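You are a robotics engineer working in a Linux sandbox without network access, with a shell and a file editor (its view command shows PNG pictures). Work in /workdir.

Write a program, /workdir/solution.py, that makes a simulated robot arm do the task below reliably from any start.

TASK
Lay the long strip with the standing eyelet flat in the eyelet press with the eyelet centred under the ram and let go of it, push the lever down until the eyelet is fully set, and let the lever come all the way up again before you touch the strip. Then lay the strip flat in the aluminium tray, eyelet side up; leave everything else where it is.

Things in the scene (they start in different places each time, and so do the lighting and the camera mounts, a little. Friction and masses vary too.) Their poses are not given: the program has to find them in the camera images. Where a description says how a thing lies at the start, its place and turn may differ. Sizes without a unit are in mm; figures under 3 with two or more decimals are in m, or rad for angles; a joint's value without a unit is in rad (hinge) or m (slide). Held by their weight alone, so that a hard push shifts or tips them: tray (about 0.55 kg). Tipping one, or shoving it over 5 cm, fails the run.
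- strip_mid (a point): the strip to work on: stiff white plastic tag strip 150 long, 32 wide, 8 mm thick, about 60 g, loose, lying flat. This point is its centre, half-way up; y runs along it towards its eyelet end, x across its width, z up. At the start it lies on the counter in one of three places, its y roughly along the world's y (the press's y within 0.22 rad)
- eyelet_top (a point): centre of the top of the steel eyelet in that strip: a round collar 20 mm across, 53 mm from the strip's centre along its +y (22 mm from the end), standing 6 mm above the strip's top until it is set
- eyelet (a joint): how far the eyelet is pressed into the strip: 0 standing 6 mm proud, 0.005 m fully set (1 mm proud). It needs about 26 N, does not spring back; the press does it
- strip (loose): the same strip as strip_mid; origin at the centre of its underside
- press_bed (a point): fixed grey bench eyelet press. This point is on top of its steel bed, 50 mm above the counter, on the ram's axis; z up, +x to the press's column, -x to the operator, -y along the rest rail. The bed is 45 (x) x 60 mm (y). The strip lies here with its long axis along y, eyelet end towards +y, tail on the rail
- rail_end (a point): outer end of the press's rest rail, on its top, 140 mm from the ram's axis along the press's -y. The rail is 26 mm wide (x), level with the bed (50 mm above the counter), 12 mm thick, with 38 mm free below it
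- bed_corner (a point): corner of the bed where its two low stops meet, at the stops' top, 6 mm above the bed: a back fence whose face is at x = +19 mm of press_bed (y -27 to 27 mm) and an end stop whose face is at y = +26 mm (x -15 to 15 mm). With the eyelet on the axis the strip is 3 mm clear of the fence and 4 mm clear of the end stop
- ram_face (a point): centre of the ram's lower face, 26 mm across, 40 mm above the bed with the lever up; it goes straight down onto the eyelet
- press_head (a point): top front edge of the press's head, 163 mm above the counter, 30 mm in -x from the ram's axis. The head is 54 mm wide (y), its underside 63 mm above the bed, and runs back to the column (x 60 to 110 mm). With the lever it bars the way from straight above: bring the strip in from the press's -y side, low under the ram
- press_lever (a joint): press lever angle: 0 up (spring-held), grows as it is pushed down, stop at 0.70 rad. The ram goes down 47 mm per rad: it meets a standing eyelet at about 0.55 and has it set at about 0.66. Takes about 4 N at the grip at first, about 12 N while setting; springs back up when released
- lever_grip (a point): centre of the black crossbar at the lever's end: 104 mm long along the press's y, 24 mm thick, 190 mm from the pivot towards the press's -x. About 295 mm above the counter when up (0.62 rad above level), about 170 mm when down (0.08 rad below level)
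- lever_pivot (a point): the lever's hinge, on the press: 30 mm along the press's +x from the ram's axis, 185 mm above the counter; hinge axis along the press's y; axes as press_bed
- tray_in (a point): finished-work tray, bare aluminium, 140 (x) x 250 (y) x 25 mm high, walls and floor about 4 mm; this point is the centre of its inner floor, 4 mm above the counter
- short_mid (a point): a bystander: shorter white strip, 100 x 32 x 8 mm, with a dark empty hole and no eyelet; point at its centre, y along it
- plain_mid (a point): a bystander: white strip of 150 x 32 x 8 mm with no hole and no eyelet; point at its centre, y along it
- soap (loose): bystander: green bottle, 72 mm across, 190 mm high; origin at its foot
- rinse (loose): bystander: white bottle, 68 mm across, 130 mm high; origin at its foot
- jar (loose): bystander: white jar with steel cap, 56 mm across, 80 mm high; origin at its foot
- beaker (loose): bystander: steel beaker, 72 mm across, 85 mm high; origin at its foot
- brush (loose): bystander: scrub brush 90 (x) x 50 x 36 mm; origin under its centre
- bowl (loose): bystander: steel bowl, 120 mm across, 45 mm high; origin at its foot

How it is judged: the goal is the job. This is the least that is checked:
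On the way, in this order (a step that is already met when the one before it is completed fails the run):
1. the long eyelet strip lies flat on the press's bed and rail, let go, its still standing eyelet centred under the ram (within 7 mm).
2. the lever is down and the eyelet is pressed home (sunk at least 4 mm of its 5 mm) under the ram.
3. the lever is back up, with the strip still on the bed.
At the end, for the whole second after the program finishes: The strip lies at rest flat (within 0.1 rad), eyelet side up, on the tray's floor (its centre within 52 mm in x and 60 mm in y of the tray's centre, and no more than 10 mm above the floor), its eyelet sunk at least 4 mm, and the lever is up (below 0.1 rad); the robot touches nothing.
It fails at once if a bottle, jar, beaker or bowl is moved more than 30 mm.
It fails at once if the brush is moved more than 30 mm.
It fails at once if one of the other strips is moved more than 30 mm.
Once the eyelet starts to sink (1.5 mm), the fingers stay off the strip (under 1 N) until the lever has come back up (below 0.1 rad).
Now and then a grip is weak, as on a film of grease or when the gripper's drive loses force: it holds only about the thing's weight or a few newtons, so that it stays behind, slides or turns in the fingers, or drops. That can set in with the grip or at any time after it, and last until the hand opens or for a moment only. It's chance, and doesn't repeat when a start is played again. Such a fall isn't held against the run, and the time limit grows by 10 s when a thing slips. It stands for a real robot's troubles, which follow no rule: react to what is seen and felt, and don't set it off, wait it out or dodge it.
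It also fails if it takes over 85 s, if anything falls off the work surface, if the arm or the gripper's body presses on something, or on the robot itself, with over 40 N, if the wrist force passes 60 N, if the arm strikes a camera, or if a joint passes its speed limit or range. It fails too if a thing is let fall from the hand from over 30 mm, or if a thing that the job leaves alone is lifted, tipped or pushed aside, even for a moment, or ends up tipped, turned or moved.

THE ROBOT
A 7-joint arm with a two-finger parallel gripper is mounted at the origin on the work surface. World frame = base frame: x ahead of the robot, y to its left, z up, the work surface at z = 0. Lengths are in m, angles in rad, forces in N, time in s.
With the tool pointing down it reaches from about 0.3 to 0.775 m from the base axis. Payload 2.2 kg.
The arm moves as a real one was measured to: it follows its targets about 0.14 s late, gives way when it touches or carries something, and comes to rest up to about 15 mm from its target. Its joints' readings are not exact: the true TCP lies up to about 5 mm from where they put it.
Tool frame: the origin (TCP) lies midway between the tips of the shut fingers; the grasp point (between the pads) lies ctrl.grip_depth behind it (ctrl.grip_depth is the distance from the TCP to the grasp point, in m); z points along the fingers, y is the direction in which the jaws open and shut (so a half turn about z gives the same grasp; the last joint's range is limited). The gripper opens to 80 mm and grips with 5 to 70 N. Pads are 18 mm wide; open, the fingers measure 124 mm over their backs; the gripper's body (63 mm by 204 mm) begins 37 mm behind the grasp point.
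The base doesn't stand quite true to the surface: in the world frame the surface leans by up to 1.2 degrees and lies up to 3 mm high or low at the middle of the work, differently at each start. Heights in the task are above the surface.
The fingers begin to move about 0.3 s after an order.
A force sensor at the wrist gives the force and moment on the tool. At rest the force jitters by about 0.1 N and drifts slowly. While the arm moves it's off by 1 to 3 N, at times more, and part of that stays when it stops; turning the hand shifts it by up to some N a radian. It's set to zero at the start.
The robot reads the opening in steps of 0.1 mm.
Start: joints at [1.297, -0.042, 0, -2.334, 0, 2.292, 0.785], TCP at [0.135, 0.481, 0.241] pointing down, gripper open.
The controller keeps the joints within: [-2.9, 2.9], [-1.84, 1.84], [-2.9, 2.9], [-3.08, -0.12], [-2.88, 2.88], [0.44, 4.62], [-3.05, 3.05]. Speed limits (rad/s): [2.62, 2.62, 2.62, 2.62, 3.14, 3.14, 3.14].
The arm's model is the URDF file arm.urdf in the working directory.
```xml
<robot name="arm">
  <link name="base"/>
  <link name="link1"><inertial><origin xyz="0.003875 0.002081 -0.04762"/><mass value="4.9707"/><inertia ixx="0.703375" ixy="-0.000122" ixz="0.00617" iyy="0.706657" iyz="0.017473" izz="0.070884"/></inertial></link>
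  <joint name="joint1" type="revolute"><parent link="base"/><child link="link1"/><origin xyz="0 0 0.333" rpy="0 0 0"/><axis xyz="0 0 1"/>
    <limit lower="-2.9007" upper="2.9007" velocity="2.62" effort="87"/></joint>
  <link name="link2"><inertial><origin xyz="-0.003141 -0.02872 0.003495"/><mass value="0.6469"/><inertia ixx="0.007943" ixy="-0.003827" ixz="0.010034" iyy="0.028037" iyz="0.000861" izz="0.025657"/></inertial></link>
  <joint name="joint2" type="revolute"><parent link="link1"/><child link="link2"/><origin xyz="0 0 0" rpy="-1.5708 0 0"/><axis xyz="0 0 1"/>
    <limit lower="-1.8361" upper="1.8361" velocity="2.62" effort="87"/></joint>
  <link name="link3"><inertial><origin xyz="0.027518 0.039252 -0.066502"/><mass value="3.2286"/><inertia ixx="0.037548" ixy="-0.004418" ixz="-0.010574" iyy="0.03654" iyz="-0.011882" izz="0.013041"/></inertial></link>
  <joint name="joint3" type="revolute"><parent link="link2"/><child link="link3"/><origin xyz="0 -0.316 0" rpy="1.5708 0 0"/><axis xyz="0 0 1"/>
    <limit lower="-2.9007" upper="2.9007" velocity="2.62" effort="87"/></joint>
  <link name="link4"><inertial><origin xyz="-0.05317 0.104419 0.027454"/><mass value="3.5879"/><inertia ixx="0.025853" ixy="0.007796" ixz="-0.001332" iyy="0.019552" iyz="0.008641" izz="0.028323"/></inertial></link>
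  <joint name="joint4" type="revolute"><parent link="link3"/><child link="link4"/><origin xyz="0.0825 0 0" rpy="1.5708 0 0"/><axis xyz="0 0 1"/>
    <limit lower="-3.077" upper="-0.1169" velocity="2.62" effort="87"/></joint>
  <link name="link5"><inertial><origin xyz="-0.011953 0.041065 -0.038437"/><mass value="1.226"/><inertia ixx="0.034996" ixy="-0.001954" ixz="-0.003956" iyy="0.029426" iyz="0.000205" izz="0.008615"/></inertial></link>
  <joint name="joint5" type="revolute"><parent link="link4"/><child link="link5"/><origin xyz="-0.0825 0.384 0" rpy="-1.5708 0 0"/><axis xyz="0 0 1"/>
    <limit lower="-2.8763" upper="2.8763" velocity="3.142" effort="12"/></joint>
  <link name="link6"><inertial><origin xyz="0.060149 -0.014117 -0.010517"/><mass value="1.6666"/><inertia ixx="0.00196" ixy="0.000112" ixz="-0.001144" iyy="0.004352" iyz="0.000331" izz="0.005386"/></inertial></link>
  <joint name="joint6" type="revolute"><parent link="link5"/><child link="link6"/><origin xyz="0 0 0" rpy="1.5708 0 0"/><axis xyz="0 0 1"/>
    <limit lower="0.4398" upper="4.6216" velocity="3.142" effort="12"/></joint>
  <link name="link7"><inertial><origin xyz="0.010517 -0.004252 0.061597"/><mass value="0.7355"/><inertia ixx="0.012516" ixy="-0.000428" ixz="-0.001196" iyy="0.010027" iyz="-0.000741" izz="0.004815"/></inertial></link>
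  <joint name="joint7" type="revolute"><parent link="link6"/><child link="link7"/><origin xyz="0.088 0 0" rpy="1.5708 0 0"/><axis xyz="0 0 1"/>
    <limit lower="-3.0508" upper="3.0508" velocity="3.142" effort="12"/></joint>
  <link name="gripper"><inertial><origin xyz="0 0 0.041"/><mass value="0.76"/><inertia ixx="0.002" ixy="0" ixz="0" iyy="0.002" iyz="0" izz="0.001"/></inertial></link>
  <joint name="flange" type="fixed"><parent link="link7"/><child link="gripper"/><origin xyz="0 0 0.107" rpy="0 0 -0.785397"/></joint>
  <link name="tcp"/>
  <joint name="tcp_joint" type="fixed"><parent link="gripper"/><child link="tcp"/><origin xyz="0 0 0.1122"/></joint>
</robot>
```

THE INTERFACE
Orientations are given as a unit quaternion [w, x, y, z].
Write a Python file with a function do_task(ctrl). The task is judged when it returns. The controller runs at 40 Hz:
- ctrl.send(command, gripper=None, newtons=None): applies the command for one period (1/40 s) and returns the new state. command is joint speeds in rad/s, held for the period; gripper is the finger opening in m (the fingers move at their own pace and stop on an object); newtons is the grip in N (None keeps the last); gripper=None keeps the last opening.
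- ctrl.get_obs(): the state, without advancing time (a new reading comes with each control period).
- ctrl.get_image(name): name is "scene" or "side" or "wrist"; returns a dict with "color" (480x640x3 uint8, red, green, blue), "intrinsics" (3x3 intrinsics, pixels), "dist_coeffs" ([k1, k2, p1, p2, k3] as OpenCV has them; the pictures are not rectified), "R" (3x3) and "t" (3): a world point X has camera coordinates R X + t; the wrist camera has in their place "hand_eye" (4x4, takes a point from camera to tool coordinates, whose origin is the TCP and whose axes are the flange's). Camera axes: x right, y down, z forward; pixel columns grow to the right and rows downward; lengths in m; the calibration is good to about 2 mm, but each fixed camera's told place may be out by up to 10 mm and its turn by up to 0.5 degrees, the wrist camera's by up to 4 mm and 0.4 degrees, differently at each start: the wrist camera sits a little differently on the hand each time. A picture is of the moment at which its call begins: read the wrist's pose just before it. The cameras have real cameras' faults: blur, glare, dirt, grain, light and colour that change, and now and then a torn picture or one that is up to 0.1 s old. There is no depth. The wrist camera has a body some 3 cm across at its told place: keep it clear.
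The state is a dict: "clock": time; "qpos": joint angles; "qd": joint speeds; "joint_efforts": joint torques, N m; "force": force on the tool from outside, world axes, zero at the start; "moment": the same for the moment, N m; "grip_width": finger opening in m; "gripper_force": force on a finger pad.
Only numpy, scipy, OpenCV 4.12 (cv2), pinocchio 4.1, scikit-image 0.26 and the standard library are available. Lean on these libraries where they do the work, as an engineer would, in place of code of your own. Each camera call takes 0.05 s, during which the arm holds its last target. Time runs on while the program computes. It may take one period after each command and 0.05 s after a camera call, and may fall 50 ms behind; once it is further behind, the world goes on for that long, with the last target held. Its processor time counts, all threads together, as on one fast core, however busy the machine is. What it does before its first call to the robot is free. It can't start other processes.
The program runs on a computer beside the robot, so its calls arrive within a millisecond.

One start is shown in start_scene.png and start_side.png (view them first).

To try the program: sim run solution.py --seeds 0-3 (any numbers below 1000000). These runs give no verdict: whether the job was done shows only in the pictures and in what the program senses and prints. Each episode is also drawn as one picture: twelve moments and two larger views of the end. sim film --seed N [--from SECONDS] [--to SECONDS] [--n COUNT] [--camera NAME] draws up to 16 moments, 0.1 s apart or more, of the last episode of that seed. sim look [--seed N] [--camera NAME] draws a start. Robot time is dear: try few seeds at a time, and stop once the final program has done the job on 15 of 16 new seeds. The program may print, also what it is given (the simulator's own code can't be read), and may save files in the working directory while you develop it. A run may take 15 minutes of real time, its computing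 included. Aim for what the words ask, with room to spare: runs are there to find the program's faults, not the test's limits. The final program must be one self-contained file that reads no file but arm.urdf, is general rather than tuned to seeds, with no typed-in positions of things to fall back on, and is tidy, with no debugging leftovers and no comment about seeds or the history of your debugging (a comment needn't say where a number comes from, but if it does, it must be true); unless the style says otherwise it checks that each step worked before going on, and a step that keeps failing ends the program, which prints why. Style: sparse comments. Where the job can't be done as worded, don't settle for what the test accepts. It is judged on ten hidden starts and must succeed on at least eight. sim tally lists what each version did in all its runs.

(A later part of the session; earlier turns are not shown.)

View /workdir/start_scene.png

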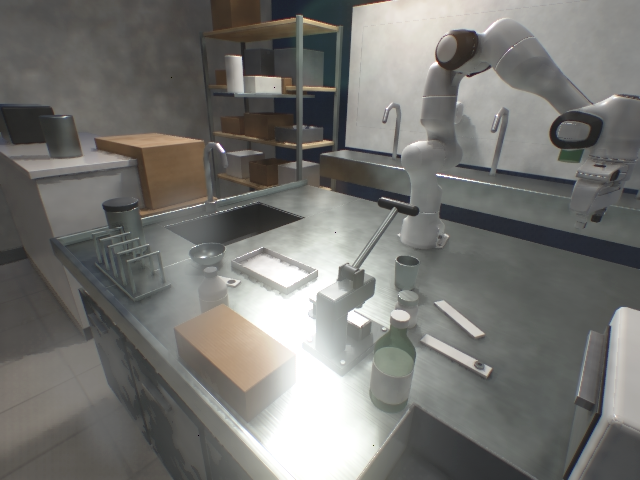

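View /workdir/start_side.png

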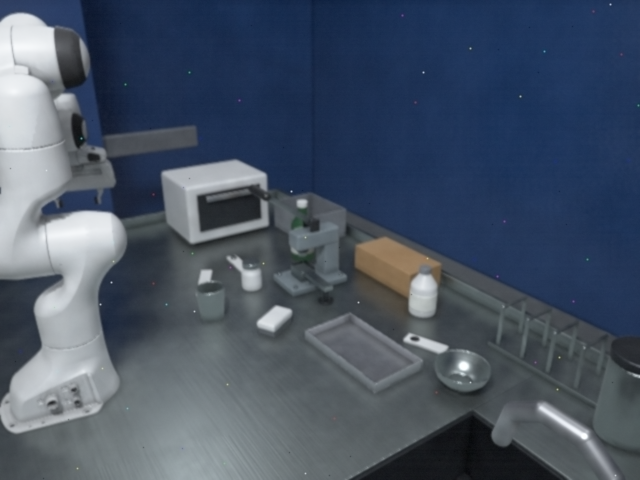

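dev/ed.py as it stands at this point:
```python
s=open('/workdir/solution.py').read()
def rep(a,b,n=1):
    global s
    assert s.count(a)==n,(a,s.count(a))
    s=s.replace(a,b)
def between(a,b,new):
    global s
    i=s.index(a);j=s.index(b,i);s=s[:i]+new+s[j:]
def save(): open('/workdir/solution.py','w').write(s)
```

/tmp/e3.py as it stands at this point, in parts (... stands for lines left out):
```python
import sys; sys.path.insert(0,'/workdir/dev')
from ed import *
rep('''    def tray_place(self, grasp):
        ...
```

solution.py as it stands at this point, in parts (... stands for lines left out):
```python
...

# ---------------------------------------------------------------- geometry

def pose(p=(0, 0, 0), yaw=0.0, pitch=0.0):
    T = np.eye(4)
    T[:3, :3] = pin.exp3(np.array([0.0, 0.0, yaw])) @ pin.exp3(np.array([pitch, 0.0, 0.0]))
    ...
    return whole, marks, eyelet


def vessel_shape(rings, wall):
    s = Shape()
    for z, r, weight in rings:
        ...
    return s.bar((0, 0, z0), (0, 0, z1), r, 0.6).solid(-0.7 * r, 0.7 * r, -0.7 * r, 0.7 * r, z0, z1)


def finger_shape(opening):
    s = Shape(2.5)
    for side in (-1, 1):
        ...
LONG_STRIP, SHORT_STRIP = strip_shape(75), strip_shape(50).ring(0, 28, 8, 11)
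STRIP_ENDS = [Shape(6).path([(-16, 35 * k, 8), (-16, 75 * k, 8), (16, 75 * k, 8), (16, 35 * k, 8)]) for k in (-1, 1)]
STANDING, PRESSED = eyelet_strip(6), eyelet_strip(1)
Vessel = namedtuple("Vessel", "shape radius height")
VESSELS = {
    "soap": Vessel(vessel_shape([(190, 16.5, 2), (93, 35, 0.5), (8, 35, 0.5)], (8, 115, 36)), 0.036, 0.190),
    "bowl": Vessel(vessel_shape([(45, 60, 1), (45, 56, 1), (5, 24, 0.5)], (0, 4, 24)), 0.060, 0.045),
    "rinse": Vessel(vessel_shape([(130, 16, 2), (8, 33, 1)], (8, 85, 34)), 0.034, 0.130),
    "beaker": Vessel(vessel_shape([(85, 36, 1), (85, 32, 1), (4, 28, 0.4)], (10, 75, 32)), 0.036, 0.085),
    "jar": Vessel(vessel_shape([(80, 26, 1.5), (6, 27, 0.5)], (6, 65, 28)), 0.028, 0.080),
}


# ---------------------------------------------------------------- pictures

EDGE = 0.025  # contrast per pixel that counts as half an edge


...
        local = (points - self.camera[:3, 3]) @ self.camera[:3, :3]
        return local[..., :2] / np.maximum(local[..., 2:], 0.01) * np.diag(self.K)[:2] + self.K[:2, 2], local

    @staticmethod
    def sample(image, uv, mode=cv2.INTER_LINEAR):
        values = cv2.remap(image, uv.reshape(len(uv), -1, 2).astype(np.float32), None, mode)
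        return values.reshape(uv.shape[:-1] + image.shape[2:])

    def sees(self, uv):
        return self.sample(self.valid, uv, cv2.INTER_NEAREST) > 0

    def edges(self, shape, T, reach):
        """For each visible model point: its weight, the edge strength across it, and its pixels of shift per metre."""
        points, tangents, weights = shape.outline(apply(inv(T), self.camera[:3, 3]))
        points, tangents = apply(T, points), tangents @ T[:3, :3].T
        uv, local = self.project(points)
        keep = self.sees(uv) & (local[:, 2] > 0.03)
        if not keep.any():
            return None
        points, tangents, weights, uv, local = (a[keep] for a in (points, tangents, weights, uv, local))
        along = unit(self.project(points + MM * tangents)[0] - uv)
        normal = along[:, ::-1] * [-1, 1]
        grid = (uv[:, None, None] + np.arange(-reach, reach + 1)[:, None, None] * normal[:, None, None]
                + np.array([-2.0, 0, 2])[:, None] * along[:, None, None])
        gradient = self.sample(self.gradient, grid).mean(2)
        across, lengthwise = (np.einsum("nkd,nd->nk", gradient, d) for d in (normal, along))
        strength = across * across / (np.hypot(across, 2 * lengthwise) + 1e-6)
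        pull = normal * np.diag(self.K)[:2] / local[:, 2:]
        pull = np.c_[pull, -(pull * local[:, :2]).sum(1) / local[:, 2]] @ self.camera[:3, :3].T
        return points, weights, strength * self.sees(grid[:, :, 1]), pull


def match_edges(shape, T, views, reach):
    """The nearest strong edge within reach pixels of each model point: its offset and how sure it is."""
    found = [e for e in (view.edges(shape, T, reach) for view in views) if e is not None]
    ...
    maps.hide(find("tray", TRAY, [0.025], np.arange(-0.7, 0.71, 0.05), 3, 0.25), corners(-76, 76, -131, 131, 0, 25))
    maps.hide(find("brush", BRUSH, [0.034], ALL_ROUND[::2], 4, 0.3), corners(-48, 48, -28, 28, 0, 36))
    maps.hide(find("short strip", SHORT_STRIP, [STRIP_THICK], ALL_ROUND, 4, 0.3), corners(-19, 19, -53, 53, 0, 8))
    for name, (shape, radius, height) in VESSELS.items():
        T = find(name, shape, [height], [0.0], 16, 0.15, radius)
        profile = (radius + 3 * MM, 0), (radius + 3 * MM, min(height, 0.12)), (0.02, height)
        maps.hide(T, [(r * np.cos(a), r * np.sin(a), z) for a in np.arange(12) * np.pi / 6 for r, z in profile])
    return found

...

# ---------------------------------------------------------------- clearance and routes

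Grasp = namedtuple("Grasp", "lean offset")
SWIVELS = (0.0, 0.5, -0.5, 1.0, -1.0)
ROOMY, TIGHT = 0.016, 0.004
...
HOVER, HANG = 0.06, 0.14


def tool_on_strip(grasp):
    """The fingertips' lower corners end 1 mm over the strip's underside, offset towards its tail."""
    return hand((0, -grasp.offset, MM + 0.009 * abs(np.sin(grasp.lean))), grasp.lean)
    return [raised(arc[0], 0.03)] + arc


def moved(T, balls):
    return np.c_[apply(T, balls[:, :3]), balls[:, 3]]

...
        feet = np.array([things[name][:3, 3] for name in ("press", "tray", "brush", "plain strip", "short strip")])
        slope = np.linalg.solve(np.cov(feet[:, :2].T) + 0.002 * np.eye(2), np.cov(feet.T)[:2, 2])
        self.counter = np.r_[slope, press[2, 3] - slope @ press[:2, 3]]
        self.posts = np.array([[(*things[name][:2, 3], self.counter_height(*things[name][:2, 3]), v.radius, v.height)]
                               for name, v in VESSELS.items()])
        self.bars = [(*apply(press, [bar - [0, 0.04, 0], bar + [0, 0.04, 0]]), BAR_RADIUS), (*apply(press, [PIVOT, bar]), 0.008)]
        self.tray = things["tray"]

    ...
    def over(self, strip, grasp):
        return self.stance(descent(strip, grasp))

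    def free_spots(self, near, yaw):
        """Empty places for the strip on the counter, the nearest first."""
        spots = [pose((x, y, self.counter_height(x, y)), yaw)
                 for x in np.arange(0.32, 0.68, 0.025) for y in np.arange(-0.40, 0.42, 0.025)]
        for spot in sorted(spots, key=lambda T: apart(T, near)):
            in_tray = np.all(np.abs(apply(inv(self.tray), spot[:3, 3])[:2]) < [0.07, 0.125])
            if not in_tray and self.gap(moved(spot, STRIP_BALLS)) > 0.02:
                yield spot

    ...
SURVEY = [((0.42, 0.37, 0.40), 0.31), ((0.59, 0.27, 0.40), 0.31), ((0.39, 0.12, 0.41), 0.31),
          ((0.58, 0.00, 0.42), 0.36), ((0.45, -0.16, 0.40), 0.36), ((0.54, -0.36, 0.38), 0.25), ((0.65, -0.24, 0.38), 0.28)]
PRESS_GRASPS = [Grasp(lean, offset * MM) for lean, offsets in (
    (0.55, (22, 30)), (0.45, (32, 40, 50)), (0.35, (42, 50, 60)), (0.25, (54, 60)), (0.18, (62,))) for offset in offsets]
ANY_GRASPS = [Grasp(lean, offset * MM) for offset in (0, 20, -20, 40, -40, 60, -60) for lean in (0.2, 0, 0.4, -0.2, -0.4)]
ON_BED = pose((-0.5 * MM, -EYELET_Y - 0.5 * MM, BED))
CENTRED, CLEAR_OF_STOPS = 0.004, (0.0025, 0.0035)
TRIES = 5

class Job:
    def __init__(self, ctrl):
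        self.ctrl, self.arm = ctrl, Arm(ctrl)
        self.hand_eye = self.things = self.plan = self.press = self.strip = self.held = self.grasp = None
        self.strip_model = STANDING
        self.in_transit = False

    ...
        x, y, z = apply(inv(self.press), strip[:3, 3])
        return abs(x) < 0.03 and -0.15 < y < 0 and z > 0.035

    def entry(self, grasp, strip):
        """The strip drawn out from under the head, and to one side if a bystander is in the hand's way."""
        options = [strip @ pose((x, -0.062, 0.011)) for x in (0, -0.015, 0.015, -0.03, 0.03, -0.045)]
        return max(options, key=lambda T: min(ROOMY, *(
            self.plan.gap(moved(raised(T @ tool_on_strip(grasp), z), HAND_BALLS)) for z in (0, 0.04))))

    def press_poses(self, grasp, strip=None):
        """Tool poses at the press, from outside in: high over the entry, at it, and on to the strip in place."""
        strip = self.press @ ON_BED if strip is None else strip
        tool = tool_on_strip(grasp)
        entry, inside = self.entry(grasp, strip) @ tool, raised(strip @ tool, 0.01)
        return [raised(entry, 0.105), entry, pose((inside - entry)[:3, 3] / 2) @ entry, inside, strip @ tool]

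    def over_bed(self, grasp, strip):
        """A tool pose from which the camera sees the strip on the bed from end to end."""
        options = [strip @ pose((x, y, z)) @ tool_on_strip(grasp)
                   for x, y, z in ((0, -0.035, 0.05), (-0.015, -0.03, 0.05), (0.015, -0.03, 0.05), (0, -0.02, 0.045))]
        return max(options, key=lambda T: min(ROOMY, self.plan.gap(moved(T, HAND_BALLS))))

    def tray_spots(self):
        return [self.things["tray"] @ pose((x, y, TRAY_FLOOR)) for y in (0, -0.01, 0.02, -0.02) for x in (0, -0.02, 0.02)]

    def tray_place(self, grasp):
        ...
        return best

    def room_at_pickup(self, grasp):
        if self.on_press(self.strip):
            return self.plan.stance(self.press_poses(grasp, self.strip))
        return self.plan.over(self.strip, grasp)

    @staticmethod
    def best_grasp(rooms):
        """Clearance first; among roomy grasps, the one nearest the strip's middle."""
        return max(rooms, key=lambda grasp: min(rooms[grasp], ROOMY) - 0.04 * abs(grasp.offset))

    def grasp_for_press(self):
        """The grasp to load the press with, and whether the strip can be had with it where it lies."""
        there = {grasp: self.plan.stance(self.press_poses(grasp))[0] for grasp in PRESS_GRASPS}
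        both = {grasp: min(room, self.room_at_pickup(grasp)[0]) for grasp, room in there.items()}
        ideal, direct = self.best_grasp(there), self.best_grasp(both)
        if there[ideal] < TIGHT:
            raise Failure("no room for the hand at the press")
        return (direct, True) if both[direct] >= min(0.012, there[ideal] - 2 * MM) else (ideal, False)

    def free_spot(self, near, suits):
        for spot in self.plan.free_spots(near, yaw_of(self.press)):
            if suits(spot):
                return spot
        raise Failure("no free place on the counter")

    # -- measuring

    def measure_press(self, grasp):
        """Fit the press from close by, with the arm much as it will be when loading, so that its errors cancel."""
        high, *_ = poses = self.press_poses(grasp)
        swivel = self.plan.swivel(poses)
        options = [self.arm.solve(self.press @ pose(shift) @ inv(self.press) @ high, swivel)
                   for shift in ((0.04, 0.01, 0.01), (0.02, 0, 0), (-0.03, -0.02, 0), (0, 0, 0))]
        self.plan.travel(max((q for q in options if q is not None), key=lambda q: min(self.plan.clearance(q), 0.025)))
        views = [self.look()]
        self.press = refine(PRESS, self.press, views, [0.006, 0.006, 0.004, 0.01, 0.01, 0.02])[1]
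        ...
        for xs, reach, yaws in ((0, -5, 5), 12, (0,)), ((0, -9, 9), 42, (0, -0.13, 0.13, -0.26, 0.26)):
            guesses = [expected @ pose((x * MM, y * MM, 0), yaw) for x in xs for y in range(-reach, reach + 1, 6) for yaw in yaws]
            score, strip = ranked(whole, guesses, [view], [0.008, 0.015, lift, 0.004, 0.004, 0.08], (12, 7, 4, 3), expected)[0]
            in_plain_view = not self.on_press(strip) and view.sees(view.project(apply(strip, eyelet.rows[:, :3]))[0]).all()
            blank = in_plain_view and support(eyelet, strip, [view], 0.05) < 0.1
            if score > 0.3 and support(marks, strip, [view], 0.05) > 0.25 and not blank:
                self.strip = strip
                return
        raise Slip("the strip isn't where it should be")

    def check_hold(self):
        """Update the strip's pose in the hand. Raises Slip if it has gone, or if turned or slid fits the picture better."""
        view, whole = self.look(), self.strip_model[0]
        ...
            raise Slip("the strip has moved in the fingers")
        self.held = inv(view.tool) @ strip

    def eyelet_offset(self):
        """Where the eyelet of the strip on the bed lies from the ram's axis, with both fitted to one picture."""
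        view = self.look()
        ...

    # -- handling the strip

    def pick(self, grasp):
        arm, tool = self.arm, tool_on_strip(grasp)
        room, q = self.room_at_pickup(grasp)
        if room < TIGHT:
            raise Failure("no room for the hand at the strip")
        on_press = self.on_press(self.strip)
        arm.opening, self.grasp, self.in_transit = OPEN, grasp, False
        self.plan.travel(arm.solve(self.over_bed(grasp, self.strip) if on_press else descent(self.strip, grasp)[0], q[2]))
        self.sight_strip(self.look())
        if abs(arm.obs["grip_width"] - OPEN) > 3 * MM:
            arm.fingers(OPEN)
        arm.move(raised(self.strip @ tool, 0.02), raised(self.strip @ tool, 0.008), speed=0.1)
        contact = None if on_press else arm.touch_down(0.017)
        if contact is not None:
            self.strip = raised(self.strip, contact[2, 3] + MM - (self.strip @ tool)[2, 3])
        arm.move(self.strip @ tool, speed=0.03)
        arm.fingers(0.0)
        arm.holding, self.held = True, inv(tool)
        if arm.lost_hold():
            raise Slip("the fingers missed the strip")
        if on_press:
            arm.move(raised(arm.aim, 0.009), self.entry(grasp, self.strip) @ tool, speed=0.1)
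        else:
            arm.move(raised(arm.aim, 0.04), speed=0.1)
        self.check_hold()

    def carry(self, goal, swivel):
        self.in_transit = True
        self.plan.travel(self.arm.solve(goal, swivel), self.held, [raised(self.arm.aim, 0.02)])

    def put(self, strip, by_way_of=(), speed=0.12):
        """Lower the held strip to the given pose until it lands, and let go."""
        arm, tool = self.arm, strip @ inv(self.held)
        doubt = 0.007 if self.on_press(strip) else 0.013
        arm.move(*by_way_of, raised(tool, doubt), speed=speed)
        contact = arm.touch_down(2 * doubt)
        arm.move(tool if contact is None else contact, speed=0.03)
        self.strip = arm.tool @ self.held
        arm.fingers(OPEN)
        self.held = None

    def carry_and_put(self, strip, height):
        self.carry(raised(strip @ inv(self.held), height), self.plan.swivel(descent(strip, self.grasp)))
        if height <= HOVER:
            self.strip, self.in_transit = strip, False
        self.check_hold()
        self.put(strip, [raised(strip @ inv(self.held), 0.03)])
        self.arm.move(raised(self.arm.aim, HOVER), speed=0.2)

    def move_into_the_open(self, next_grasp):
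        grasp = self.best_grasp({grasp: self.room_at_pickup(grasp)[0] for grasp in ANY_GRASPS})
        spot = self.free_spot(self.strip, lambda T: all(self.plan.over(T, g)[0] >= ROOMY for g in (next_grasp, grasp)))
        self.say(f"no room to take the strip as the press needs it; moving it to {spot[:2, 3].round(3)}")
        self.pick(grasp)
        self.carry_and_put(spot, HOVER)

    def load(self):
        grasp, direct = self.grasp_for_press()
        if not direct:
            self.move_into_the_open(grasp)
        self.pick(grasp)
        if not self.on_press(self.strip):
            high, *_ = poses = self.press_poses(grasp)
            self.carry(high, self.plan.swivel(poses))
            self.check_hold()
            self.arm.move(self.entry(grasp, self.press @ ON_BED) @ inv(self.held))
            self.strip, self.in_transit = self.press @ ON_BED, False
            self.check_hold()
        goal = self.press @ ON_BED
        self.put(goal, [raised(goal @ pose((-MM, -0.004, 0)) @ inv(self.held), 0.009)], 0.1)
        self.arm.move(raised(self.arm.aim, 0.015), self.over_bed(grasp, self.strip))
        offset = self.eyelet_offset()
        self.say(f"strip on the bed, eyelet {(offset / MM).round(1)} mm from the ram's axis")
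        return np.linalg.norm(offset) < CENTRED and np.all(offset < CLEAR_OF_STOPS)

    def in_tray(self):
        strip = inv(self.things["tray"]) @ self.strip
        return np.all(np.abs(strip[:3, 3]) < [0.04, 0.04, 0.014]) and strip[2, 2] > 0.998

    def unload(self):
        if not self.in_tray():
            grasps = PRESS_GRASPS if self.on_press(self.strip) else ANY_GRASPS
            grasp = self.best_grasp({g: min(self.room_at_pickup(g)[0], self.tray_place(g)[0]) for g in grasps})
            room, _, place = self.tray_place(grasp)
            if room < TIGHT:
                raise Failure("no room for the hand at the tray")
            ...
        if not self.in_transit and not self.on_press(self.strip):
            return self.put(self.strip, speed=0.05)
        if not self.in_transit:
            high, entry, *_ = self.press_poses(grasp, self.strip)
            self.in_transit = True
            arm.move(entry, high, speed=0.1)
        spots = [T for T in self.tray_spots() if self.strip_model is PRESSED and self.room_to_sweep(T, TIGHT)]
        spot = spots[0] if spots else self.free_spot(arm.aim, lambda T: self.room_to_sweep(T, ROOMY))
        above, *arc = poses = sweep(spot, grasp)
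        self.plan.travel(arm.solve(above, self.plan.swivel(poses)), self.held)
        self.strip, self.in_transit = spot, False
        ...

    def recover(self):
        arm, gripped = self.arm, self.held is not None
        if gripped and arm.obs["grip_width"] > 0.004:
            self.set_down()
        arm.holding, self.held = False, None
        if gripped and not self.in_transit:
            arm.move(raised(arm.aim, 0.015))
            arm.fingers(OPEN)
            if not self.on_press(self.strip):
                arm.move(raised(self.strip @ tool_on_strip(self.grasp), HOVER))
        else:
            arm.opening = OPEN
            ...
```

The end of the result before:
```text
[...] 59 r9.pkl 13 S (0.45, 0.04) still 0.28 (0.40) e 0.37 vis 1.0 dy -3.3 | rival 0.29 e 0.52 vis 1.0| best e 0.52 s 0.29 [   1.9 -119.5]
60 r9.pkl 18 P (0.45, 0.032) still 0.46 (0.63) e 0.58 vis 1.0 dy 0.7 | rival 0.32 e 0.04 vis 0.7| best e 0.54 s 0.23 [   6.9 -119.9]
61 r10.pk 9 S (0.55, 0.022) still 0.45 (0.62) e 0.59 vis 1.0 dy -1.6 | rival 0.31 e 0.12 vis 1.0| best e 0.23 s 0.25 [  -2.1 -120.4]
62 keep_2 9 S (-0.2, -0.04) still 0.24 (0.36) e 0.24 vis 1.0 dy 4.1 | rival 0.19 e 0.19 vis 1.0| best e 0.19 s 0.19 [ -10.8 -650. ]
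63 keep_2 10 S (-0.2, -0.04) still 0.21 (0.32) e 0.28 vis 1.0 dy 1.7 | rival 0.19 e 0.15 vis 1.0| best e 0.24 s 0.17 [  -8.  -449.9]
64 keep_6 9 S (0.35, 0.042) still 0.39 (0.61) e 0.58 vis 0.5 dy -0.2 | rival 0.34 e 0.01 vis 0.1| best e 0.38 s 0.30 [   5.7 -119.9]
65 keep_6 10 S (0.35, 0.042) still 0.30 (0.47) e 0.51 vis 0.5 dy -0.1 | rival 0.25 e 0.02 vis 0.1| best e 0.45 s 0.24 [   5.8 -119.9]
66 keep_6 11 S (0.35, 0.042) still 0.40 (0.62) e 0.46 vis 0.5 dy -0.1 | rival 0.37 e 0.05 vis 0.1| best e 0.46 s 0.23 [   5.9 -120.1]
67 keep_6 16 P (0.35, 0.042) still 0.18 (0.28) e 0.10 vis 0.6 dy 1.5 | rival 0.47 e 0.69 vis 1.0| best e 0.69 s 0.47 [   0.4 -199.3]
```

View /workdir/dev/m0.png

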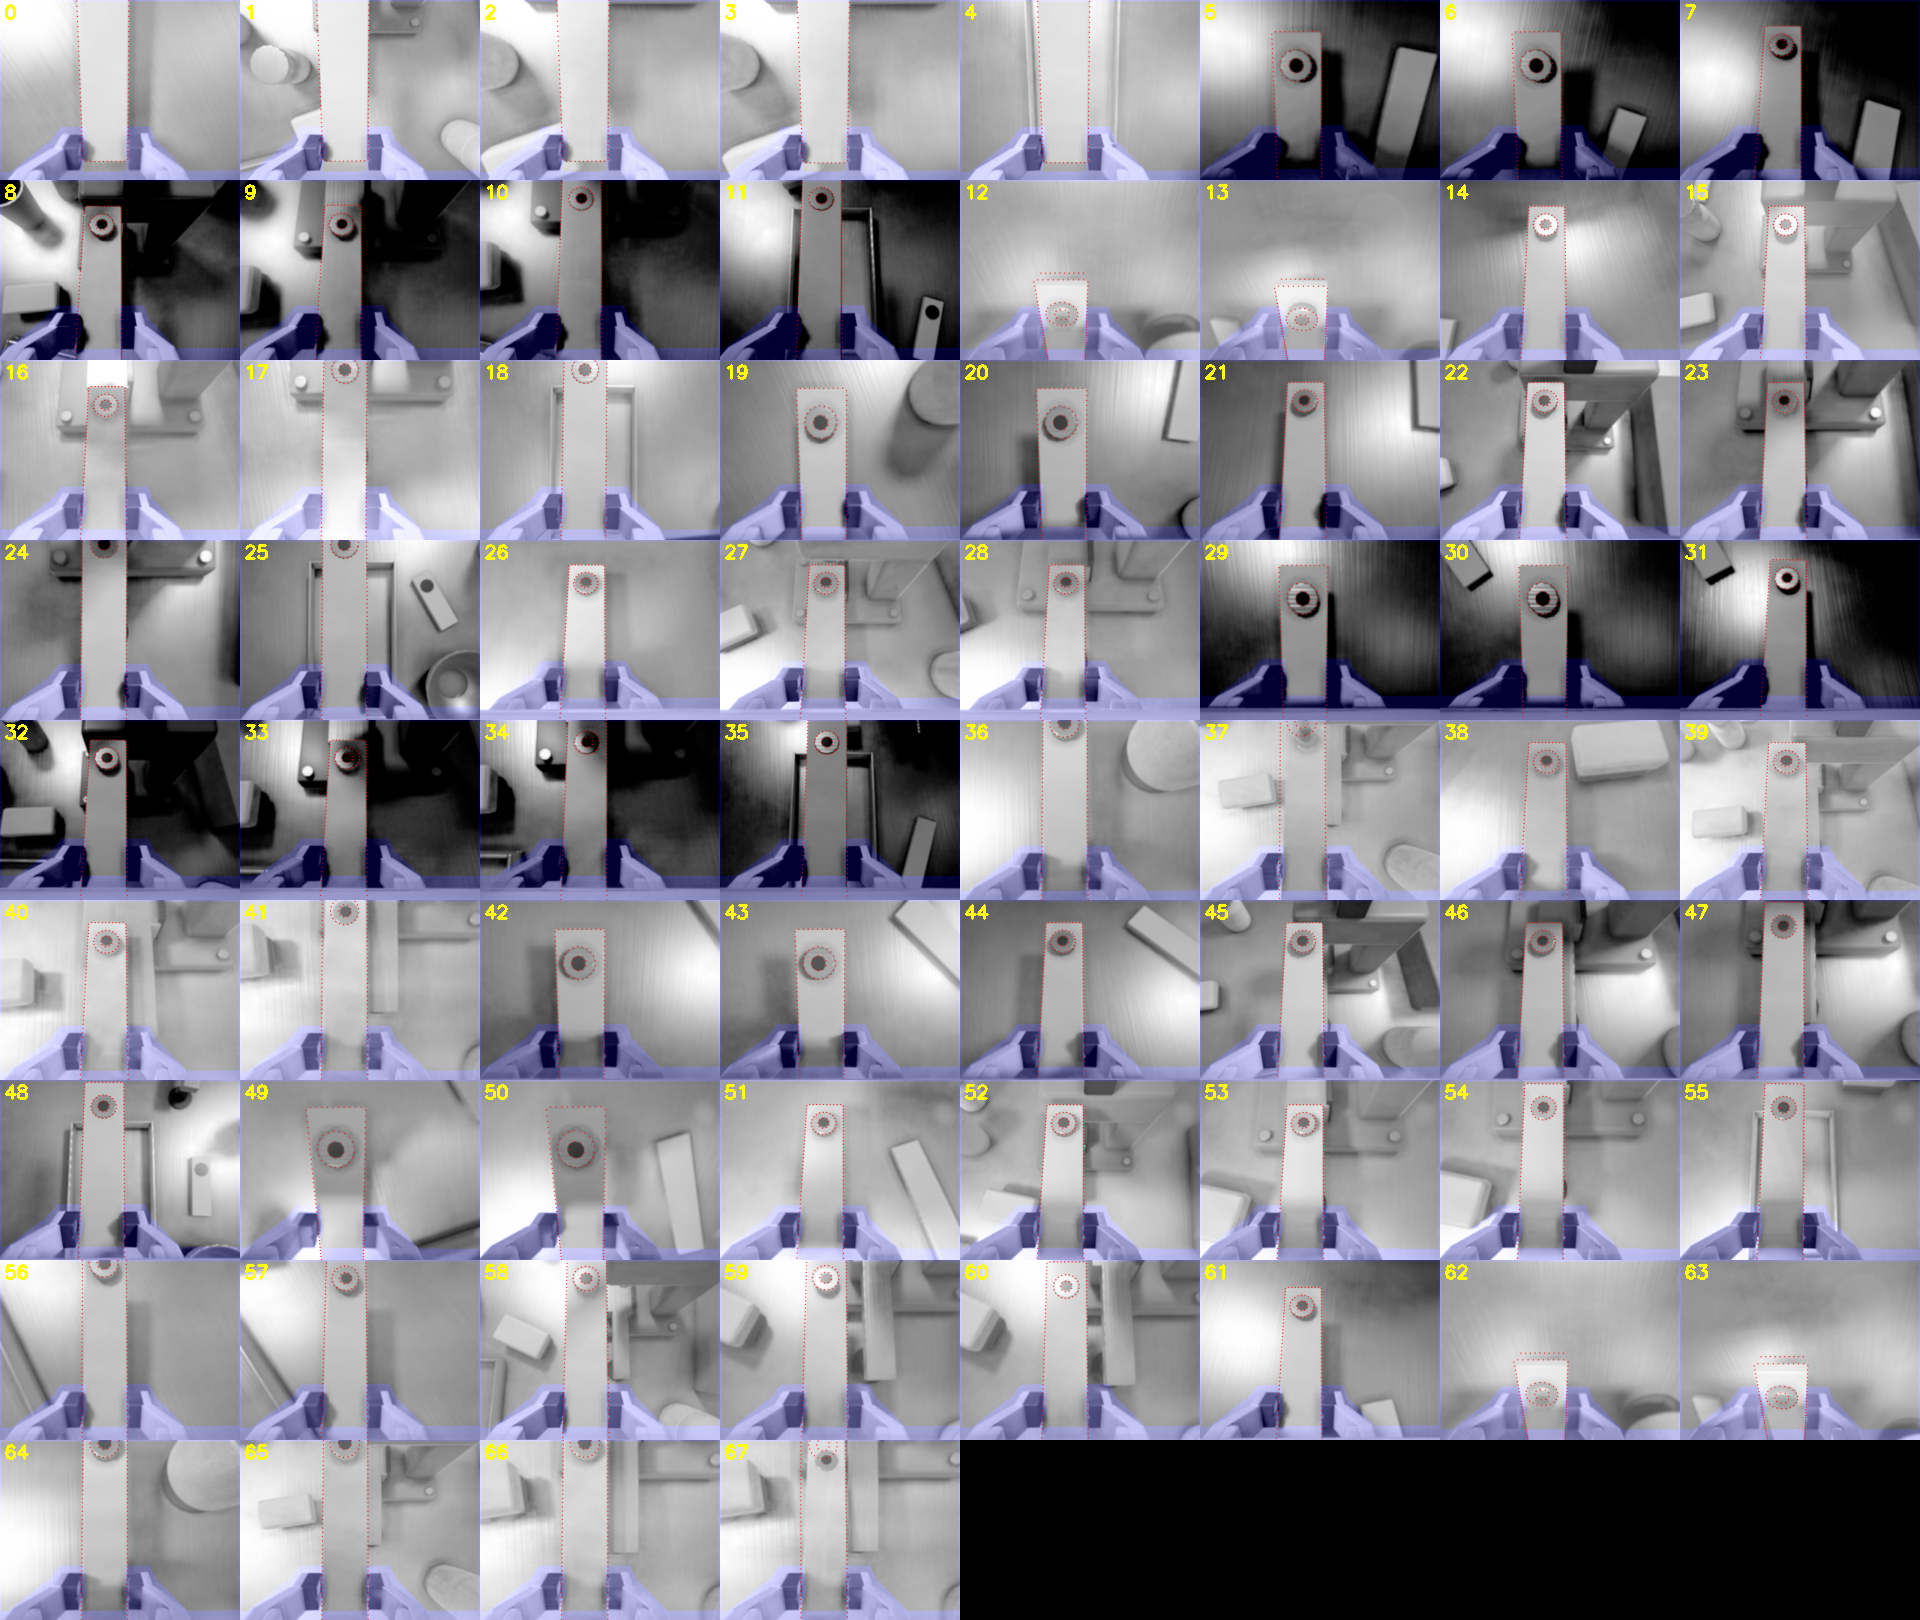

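```bash
cd /workdir && cp solution.py dev/sol_v13.py && cat > /tmp/e5.py <<'P'
import sys; sys.path.insert(0,'/workdir/dev')
from ed import *
between('def pose(p=','def hand(','''def pose(p=(0, 0, 0), yaw=0.0, pitch=0.0, roll=0.0):
    """pitch lifts the +y side, roll the +x side."""
    T = np.eye(4)
    T[:3, :3] = pin.rpy.rpyToMatrix(float(pitch), -float(roll), float(yaw))
    T[:3, 3] = p
    return T


''')
between('def vessel_shape','def finger_shape','''class Vessel:
    """An upright round thing: its level edges (z, r, weight), its wall, and the cylinders (r, top) that enclose it."""

    def __init__(self, rings, wall, tiers):
        z0, z1, r = wall
        self.shape = Shape().bar((0, 0, z0), (0, 0, z1), r, 0.6).solid(-0.7 * r, 0.7 * r, -0.7 * r, 0.7 * r, z0, z1)
        for ring in rings:
            self.shape.ring(0, 0, *ring)
        self.tiers = np.array(tiers) * MM
        self.radius, self.height = self.tiers.max(0)


''')
between('Vessel = namedtuple','''

# ---------------------------------------------------------------- pictures''','''VESSELS = {
    "soap": Vessel([(190, 16.5, 2), (93, 35, 0.5), (8, 35, 0.5)], (8, 115, 36), [(36, 190)]),
    "bowl": Vessel([(45, 60, 1), (45, 56, 1), (5, 24, 0.5)], (0, 4, 24), [(60, 45)]),
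    "rinse": Vessel([(130, 16, 2), (8, 33, 1)], (8, 85, 34), [(34, 96), (28, 110), (17, 130)]),
    "beaker": Vessel([(85, 36, 1), (85, 32, 1), (4, 28, 0.4)], (10, 75, 32), [(36, 85)]),
    "jar": Vessel([(80, 26, 1.5), (6, 27, 0.5)], (6, 65, 28), [(28, 80)]),
}
''')
rep('''    for name, (shape, radius, height) in VESSELS.items():
        T = find(name, shape, [height], [0.0], 16, 0.15, radius)
        profile = (radius + 3 * MM, 0), (radius + 3 * MM, min(height, 0.12)), (0.02, height)
''','''    for name, v in VESSELS.items():
        T = find(name, v.shape, [v.height], [0.0], 16, 0.15, v.radius)
        profile = (v.radius + 3 * MM, 0), (v.radius + 3 * MM, min(v.height, 0.12)), (0.02, v.height)
''')
rep('''        self.posts = np.array([[(*things[name][:2, 3], self.counter_height(*things[name][:2, 3]), v.radius, v.height)]
                               for name, v in VESSELS.items()])
''','''        self.posts = np.array([[(*things[name][:2, 3], self.counter_height(*things[name][:2, 3]), *tier)]
                               for name, vessel in VESSELS.items() for tier in vessel.tiers])
''')
rep('Grasp = namedtuple("Grasp", "lean offset")','Grasp = namedtuple("Grasp", "lean offset roll", defaults=[0.0])')
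between('def tool_on_strip','def moved(','''def tool_on_strip(grasp, back=0.0):
    """The tool on the strip, offset towards its tail, or backed off from there.

    Upright, the fingertips' lower corners end 1 mm over the strip's underside. Rolled, which lifts the gripper's
    body over a bystander beside the rail, the pads take the strip by two opposite edges.
    """
    depth = 0.017 * np.sin(grasp.roll) if grasp.roll else 0.003 - 0.009 * abs(np.sin(grasp.lean))
    tips = (-0.003 * np.sin(grasp.roll), -grasp.offset, back - depth)
    return pose((0, 0, STRIP_THICK / 2), roll=grasp.roll) @ hand(tips, grasp.lean)


def upright(grasp):
    return grasp._replace(roll=0.0)


def descent(strip, grasp):
    return [strip @ tool_on_strip(upright(grasp), back) for back in (HOVER, HOVER / 2, 0)]


def sweep(strip, grasp):
    """Tool poses that lay a dangling strip flat: an arc about its low end."""
    side, length = np.copysign(1, grasp.offset), STRIP_HALF + abs(grasp.offset) - 0.005
    arc = [strip @ pose((0, side * length * (1 - np.cos(a)), length * np.sin(a))) @ tool_on_strip(upright(grasp))
           for a in np.linspace(1.4, 0.2, 7)]
    return [raised(arc[0], 0.03)] + arc


''')
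rep('''    def free_spots(self, near, yaw):
        """Empty places for the strip on the counter, the nearest first."""
        spots = [pose((x, y, self.counter_height(x, y)), yaw)
                 for x in np.arange(0.32, 0.68, 0.025) for y in np.arange(-0.40, 0.42, 0.025)]
''','''    def free_spots(self, near, yaw, room):
        """Empty places for the strip on the counter, well within reach, the nearest first."""
        spots = [pose((x, y, self.counter_height(x, y)), yaw)
                 for x in np.arange(0.32, 0.68, 0.025) for y in np.arange(-0.40, 0.42, 0.025) if np.hypot(x, y) < 0.69]
''')
rep('self.gap(moved(spot, STRIP_BALLS)) > 0.02:','self.gap(moved(spot, STRIP_BALLS)) > room + 0.01:')
rep('''(0.18, (62,))) for offset in offsets]
''','''(0.18, (62,))) for offset in offsets]
ROLLED_GRASPS = [Grasp(lean, offset * MM, roll) for roll in (0.25, 0.4, 0.5, 0.6, 0.68)
                 for lean, offset in ((0.45, 30), (0.3, 42), (0.15, 52), (0.0, 62))]
''')
between('    def entry(self','    def tray_spots','''    def entry(self, grasp, strip):
        """The strip drawn out from under the head, and to one side if the rail or a bystander is in the hand's way."""
        sideways = (-15, -30, -45) if grasp.roll else (0, -15, 15, -30, 30, -45)
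        return max((strip @ pose((x * MM, -0.062, 0.011)) for x in sideways), key=lambda T: min(ROOMY, *(
            self.plan.gap(moved(raised(T @ tool_on_strip(grasp), z), HAND_BALLS)) for z in (0, 0.04))))

    def press_poses(self, grasp, strip=None):
        """Tool poses at the press, from outside in: high over the entry, at it, and on to the strip in place."""
        strip = self.press @ ON_BED if strip is None else strip
        entry = self.entry(grasp, strip) @ tool_on_strip(grasp)
        inside = [strip @ tool_on_strip(grasp, back) for back in (0.025, 0.01, 0)]
        return [raised(entry, 0.105), entry, pose((inside[1] - entry)[:3, 3] / 2) @ entry, *inside]

    def over_bed(self, grasp, strip):
        """A tool pose from which the camera sees the strip on the bed, from end to end if there is room."""
        options = [strip @ pose(np.array(shift) * MM) @ tool_on_strip(grasp._replace(lean=lean), 0.05)
                   for lean in (max(grasp.lean, 0.35), grasp.lean)
                   for shift in ((0, -35, 0), (-15, -30, 0), (15, -30, 0), (0, -20, -5), (-15, -30, 15))]
        return max(options, key=lambda T: min(ROOMY, self.plan.gap(moved(T, HAND_BALLS))))

''')
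between('    @staticmethod\n    def best_grasp','    # -- measuring','''    @staticmethod
    def best_grasp(rooms):
        """Clearance first; among roomy grasps, the one that is most upright and nearest the strip's middle."""
        return max(rooms, key=lambda grasp: min(rooms[grasp], ROOMY) - 0.04 * abs(grasp.offset) - 0.012 * grasp.roll)

    def rooms_at_press(self, strip=None):
        rooms = {}
        for grasps in PRESS_GRASPS, ROLLED_GRASPS:
            if max(rooms.values(), default=0) < 2 * TIGHT:
                rooms |= {grasp: self.plan.stance(self.press_poses(grasp, strip))[0] for grasp in grasps}
        if max(rooms.values()) < TIGHT:
            raise Failure("no room for the hand at the press")
        return {grasp: room for grasp, room in rooms.items() if room >= TIGHT}

    def grasp_for_press(self):
        """The grasp to load the press with, and whether the strip can be had with it where it lies."""
        there = self.rooms_at_press()
        both = {grasp: min(room, self.room_at_pickup(grasp)[0]) for grasp, room in there.items()}
        ideal, direct = self.best_grasp(there), self.best_grasp(both)
        enough = max(TIGHT, min(0.012, there[ideal] - 2 * MM))
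        return (direct, True) if both[direct] >= enough or self.on_press(self.strip) else (ideal, False)

    def free_spot(self, near, room_at):
        for room in (0.024, ROOMY, 2 * TIGHT):
            for spot in self.plan.free_spots(near, yaw_of(self.press), room):
                if room_at(spot, room):
                    return spot
        raise Failure("no free place on the counter")

''')
between('    def check_hold','    def eyelet_offset','''    def held_as_gripped(self, view):
        """The strip's pose if it sits in the fingers as it was gripped; None if turned or slid fits the picture better."""
        whole, _, eyelet = self.strip_model
        gripped, pads = view.tool @ inv(tool_on_strip(self.grasp)), pose((0, -self.grasp.offset, STRIP_THICK / 2))
        spread = [0.001, 0.003, 0.0005 + 0.003 * self.grasp.roll, 0.005, 0.003 + 0.1 * self.grasp.roll, 0.01]

        def fits(start, pitches, slides, rolls=(0,)):
            guesses = [start @ pads @ pose(pitch=pitch, roll=roll) @ inv(pads) @ pose((0, y * MM, 0))
                       for pitch in pitches for y in slides for roll in rolls]
            return [(score, support(eyelet, T, [view], 0.05), T) for score, T in ranked(whole, guesses, [view], spread, (10, 5, 3))]

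        score, mark, strip = fits(gripped, [0], (0, -3, 3), {0, self.grasp.roll / 2, self.grasp.roll})[0]
        rivals = fits(strip, [0], (-10, 10, -18, 18)) + fits(strip, (0.15, -0.12, -0.2, -0.3, -0.45, -0.65, -0.9), (0, -8, 8))
        beaten = any(s > 1.5 * score or (s > 1.15 * score and m > max(mark, 0.25)) for s, m, _ in rivals)
        missing = mark < 0.15 if view.share_seen(eyelet, strip) > 0.45 else score < 0.12
        return None if beaten or missing else strip

    def check_hold(self):
        """Update the strip's pose in the hand. Raises Slip if two pictures running show that it has moved."""
        for _ in range(2):
            view = self.look()
            strip = self.held_as_gripped(view)
            if strip is not None and not self.arm.lost_hold():
                self.held = inv(view.tool) @ strip
                return
        raise Slip("the strip has moved in the fingers")

''')
rep('''    def edges(self, shape, T, reach):''','''    def share_seen(self, shape, T):
        return self.sees(self.project(apply(T, shape.rows[:, :3]))[0]).mean()

    def edges(self, shape, T, reach):''')
rep('''            in_plain_view = not self.on_press(strip) and view.sees(view.project(apply(strip, eyelet.rows[:, :3]))[0]).all()
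''','''            in_plain_view = not self.on_press(strip) and view.share_seen(eyelet, strip) == 1
''')
between('    def pick(self','    def in_tray','''    def pick(self, grasp):
        room, q = self.room_at_pickup(grasp)
        if room < TIGHT:
            raise Failure("no room for the hand at the strip")
        on_press = self.on_press(self.strip)
        grasp = grasp if on_press else upright(grasp)
        arm, tool = self.arm, tool_on_strip(grasp)
        arm.opening, self.grasp, self.in_transit = OPEN, grasp, False
        self.plan.travel(arm.solve(self.over_bed(grasp, self.strip) if on_press else descent(self.strip, grasp)[0], q[2]))
        self.sight_strip(self.look())
        if abs(arm.obs["grip_width"] - OPEN) > 3 * MM:
            arm.fingers(OPEN)
        arm.move(*(self.strip @ tool_on_strip(grasp, back) for back in (0.022, 0.008 + 0.02 * grasp.roll)), speed=0.1)
        contact = None if on_press else arm.touch_down(0.017)
        if contact is not None:
            self.strip = raised(self.strip, contact[2, 3] + MM - (self.strip @ tool)[2, 3])
        arm.move(self.strip @ tool, speed=0.03)
        arm.fingers(0.0)
        arm.holding, self.held = True, inv(tool)
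        if arm.lost_hold():
            raise Slip("the fingers missed the strip")
        if on_press:
            arm.move(self.strip @ tool_on_strip(grasp, 0.009 + 0.01 * grasp.roll), self.entry(grasp, self.strip) @ tool, speed=0.1)
        else:
            arm.move(raised(arm.aim, 0.04), speed=0.1)
        self.check_hold()

    def tool_to_lay(self, strip, roll=0.0):
        """The tool pose, rolled by roll, that has the held strip's lower edge where it will be when the strip lies flat."""
        tilt = roll - np.arcsin(self.held[1, 2])
        edge = pose((-np.copysign(STRIP_WIDTH / 2, tilt), 0, 0))
        return strip @ edge @ pose(roll=tilt) @ inv(edge) @ inv(self.held)

    def carry(self, goal, swivel):
        self.in_transit = True
        self.plan.travel(self.arm.solve(goal, swivel), self.held, [raised(self.arm.aim, 0.02)])

    def put(self, strip, by_way_of=(), speed=0.12, roll=0.0):
        """Lower the held strip to the given pose until it lands, and let go."""
        arm, tool = self.arm, self.tool_to_lay(strip, roll)
        doubt = 0.007 if self.on_press(strip) else 0.013
        arm.move(*by_way_of, raised(tool, doubt), speed=speed)
        contact = arm.touch_down(2 * doubt)
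        arm.move(tool if contact is None else contact, speed=0.03)
        self.strip = arm.tool @ inv(tool) @ strip
        arm.fingers(OPEN)
        self.held = None

    def carry_and_put(self, strip, height):
        self.carry(raised(self.tool_to_lay(strip), height), self.plan.swivel(descent(strip, self.grasp)))
        if height <= HOVER:
            self.strip, self.in_transit = strip, False
        self.check_hold()
        self.put(strip, [raised(self.tool_to_lay(strip), 0.03)])
        self.arm.move(raised(self.arm.aim, HOVER), speed=0.2)

    def move_into_the_open(self, next_grasp):
        grasp = self.best_grasp({grasp: self.room_at_pickup(grasp)[0] for grasp in ANY_GRASPS})
        spot = self.free_spot(self.strip, lambda T, room: all(self.plan.over(T, g)[0] >= room for g in (next_grasp, grasp)))
        self.say(f"no room to take the strip as the press needs it; moving it to {spot[:2, 3].round(3)}")
        self.pick(grasp)
        self.carry_and_put(spot, HOVER)

    def load(self):
        grasp, direct = self.grasp_for_press()
        if not direct:
            self.move_into_the_open(grasp)
        self.pick(grasp)
        goal, self.press_grasp = self.press @ ON_BED, grasp
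        if not self.on_press(self.strip):
            high, *_ = poses = self.press_poses(grasp)
            self.carry(high, self.plan.swivel(poses))
            self.check_hold()
            self.arm.move(self.tool_to_lay(self.entry(grasp, goal), grasp.roll))
            self.strip, self.in_transit = goal, False
            self.check_hold()
        almost = goal @ pose((-MM, -0.004, 0.009 - 0.004 * grasp.roll))
        self.put(goal, [self.tool_to_lay(almost, grasp.roll)], 0.1, grasp.roll)
        self.arm.move(self.strip @ tool_on_strip(grasp, 0.015 + 0.03 * grasp.roll), self.over_bed(grasp, self.strip))
        offset = self.eyelet_offset()
        self.say(f"strip on the bed, eyelet {(offset / MM).round(1)} mm from the ram's axis")
        return np.linalg.norm(offset) < CENTRED and np.all(offset < CLEAR_OF_STOPS)

''')
rep('''            grasps = PRESS_GRASPS if self.on_press(self.strip) else ANY_GRASPS
            grasp = self.best_grasp({g: min(self.room_at_pickup(g)[0], self.tray_place(g)[0]) for g in grasps})
''','''            if self.on_press(self.strip):
                rooms = self.rooms_at_press(self.strip)
            else:
                rooms = {grasp: self.room_at_pickup(grasp)[0] for grasp in ANY_GRASPS}
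            grasp = self.best_grasp({grasp: min(room, self.tray_place(grasp)[0]) for grasp, room in rooms.items()})
''')
rep('''            self.pick(grasp)
            self.carry_and_put(place, HANG)''','''            self.pick(grasp)
            self.carry_and_put(place, HANG)''')
rep('''            high, entry, *_ = self.press_poses(grasp, self.strip)
''','''            high, entry, *_ = self.press_poses(self.press_grasp, self.strip)
''')
rep('''        spot = spots[0] if spots else self.free_spot(arm.aim, lambda T: self.room_to_sweep(T, ROOMY))
''','''        spot = spots[0] if spots else self.free_spot(arm.aim, self.room_to_sweep)
''')
rep('''        if gripped and arm.obs["grip_width"] > 0.004:
            self.set_down()
''','''        if gripped:
            arm.fingers(0.0)
            if arm.obs["grip_width"] > 0.004:
                self.set_down()
''')
rep('''                arm.move(raised(self.strip @ tool_on_strip(self.grasp), HOVER))''','''                arm.move(descent(self.strip, self.grasp)[0])''')
rep('''        self.pick(grasp)
        goal, self.press_grasp = self.press @ ON_BED, grasp
''','''        self.pick(grasp)
        goal = self.press @ ON_BED
''')
rep('''        room, q = self.room_at_pickup(grasp)
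        if room < TIGHT:
            raise Failure("no room for the hand at the strip")
        on_press = self.on_press(self.strip)
        grasp = grasp if on_press else upright(grasp)
        arm, tool = self.arm, tool_on_strip(grasp)
        arm.opening, self.grasp, self.in_transit = OPEN, grasp, False
''','''        """On the counter there is no room under the strip for a rolled grasp, so there it is taken upright."""
        room, q = self.room_at_pickup(grasp)
        if room < TIGHT:
            raise Failure("no room for the hand at the strip")
        on_press = self.on_press(self.strip)
        self.press_grasp, grasp = grasp, grasp if on_press else upright(grasp)
        arm, tool = self.arm, tool_on_strip(grasp)
        arm.opening, self.grasp, self.in_transit = OPEN, grasp, False
''')
rep('''        self.hand_eye = self.things = self.plan = self.press = self.strip = self.held = self.grasp = None
''','''        self.hand_eye = self.things = self.plan = self.press = self.strip = None
        self.held = self.grasp = self.press_grasp = None
''')
save()
P
python3 /tmp/e5.py; python3 - <<'P'
import sys;sys.path.insert(0,'/workdir')
from solution import *
np.set_printoptions(precision=3,suppress=True)
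g=Grasp(.3,.04,.5);T=tool_on_strip(g);print(T);print(np.arcsin(inv(T)[1,2]))
import importlib;sys.path.insert(0,'/workdir/dev');import sol_v13 as O
print(np.abs(tool_on_strip(Grasp(.55,.022))-O.tool_on_strip(O.Grasp(.55,.022))).max(), np.abs(pose((1,2,3),.3,.2)-O.pose((1,2,3),.3,.2)).max())
P
```

```text
[[-0.142  0.878  0.458  0.003]
 [ 0.955  0.     0.296 -0.04 ]
 [ 0.259  0.479 -0.838 -0.004]
 [ 0.     0.     0.     1.   ]]
0.4999999999999999
0.0 5.551115123125783e-17
```

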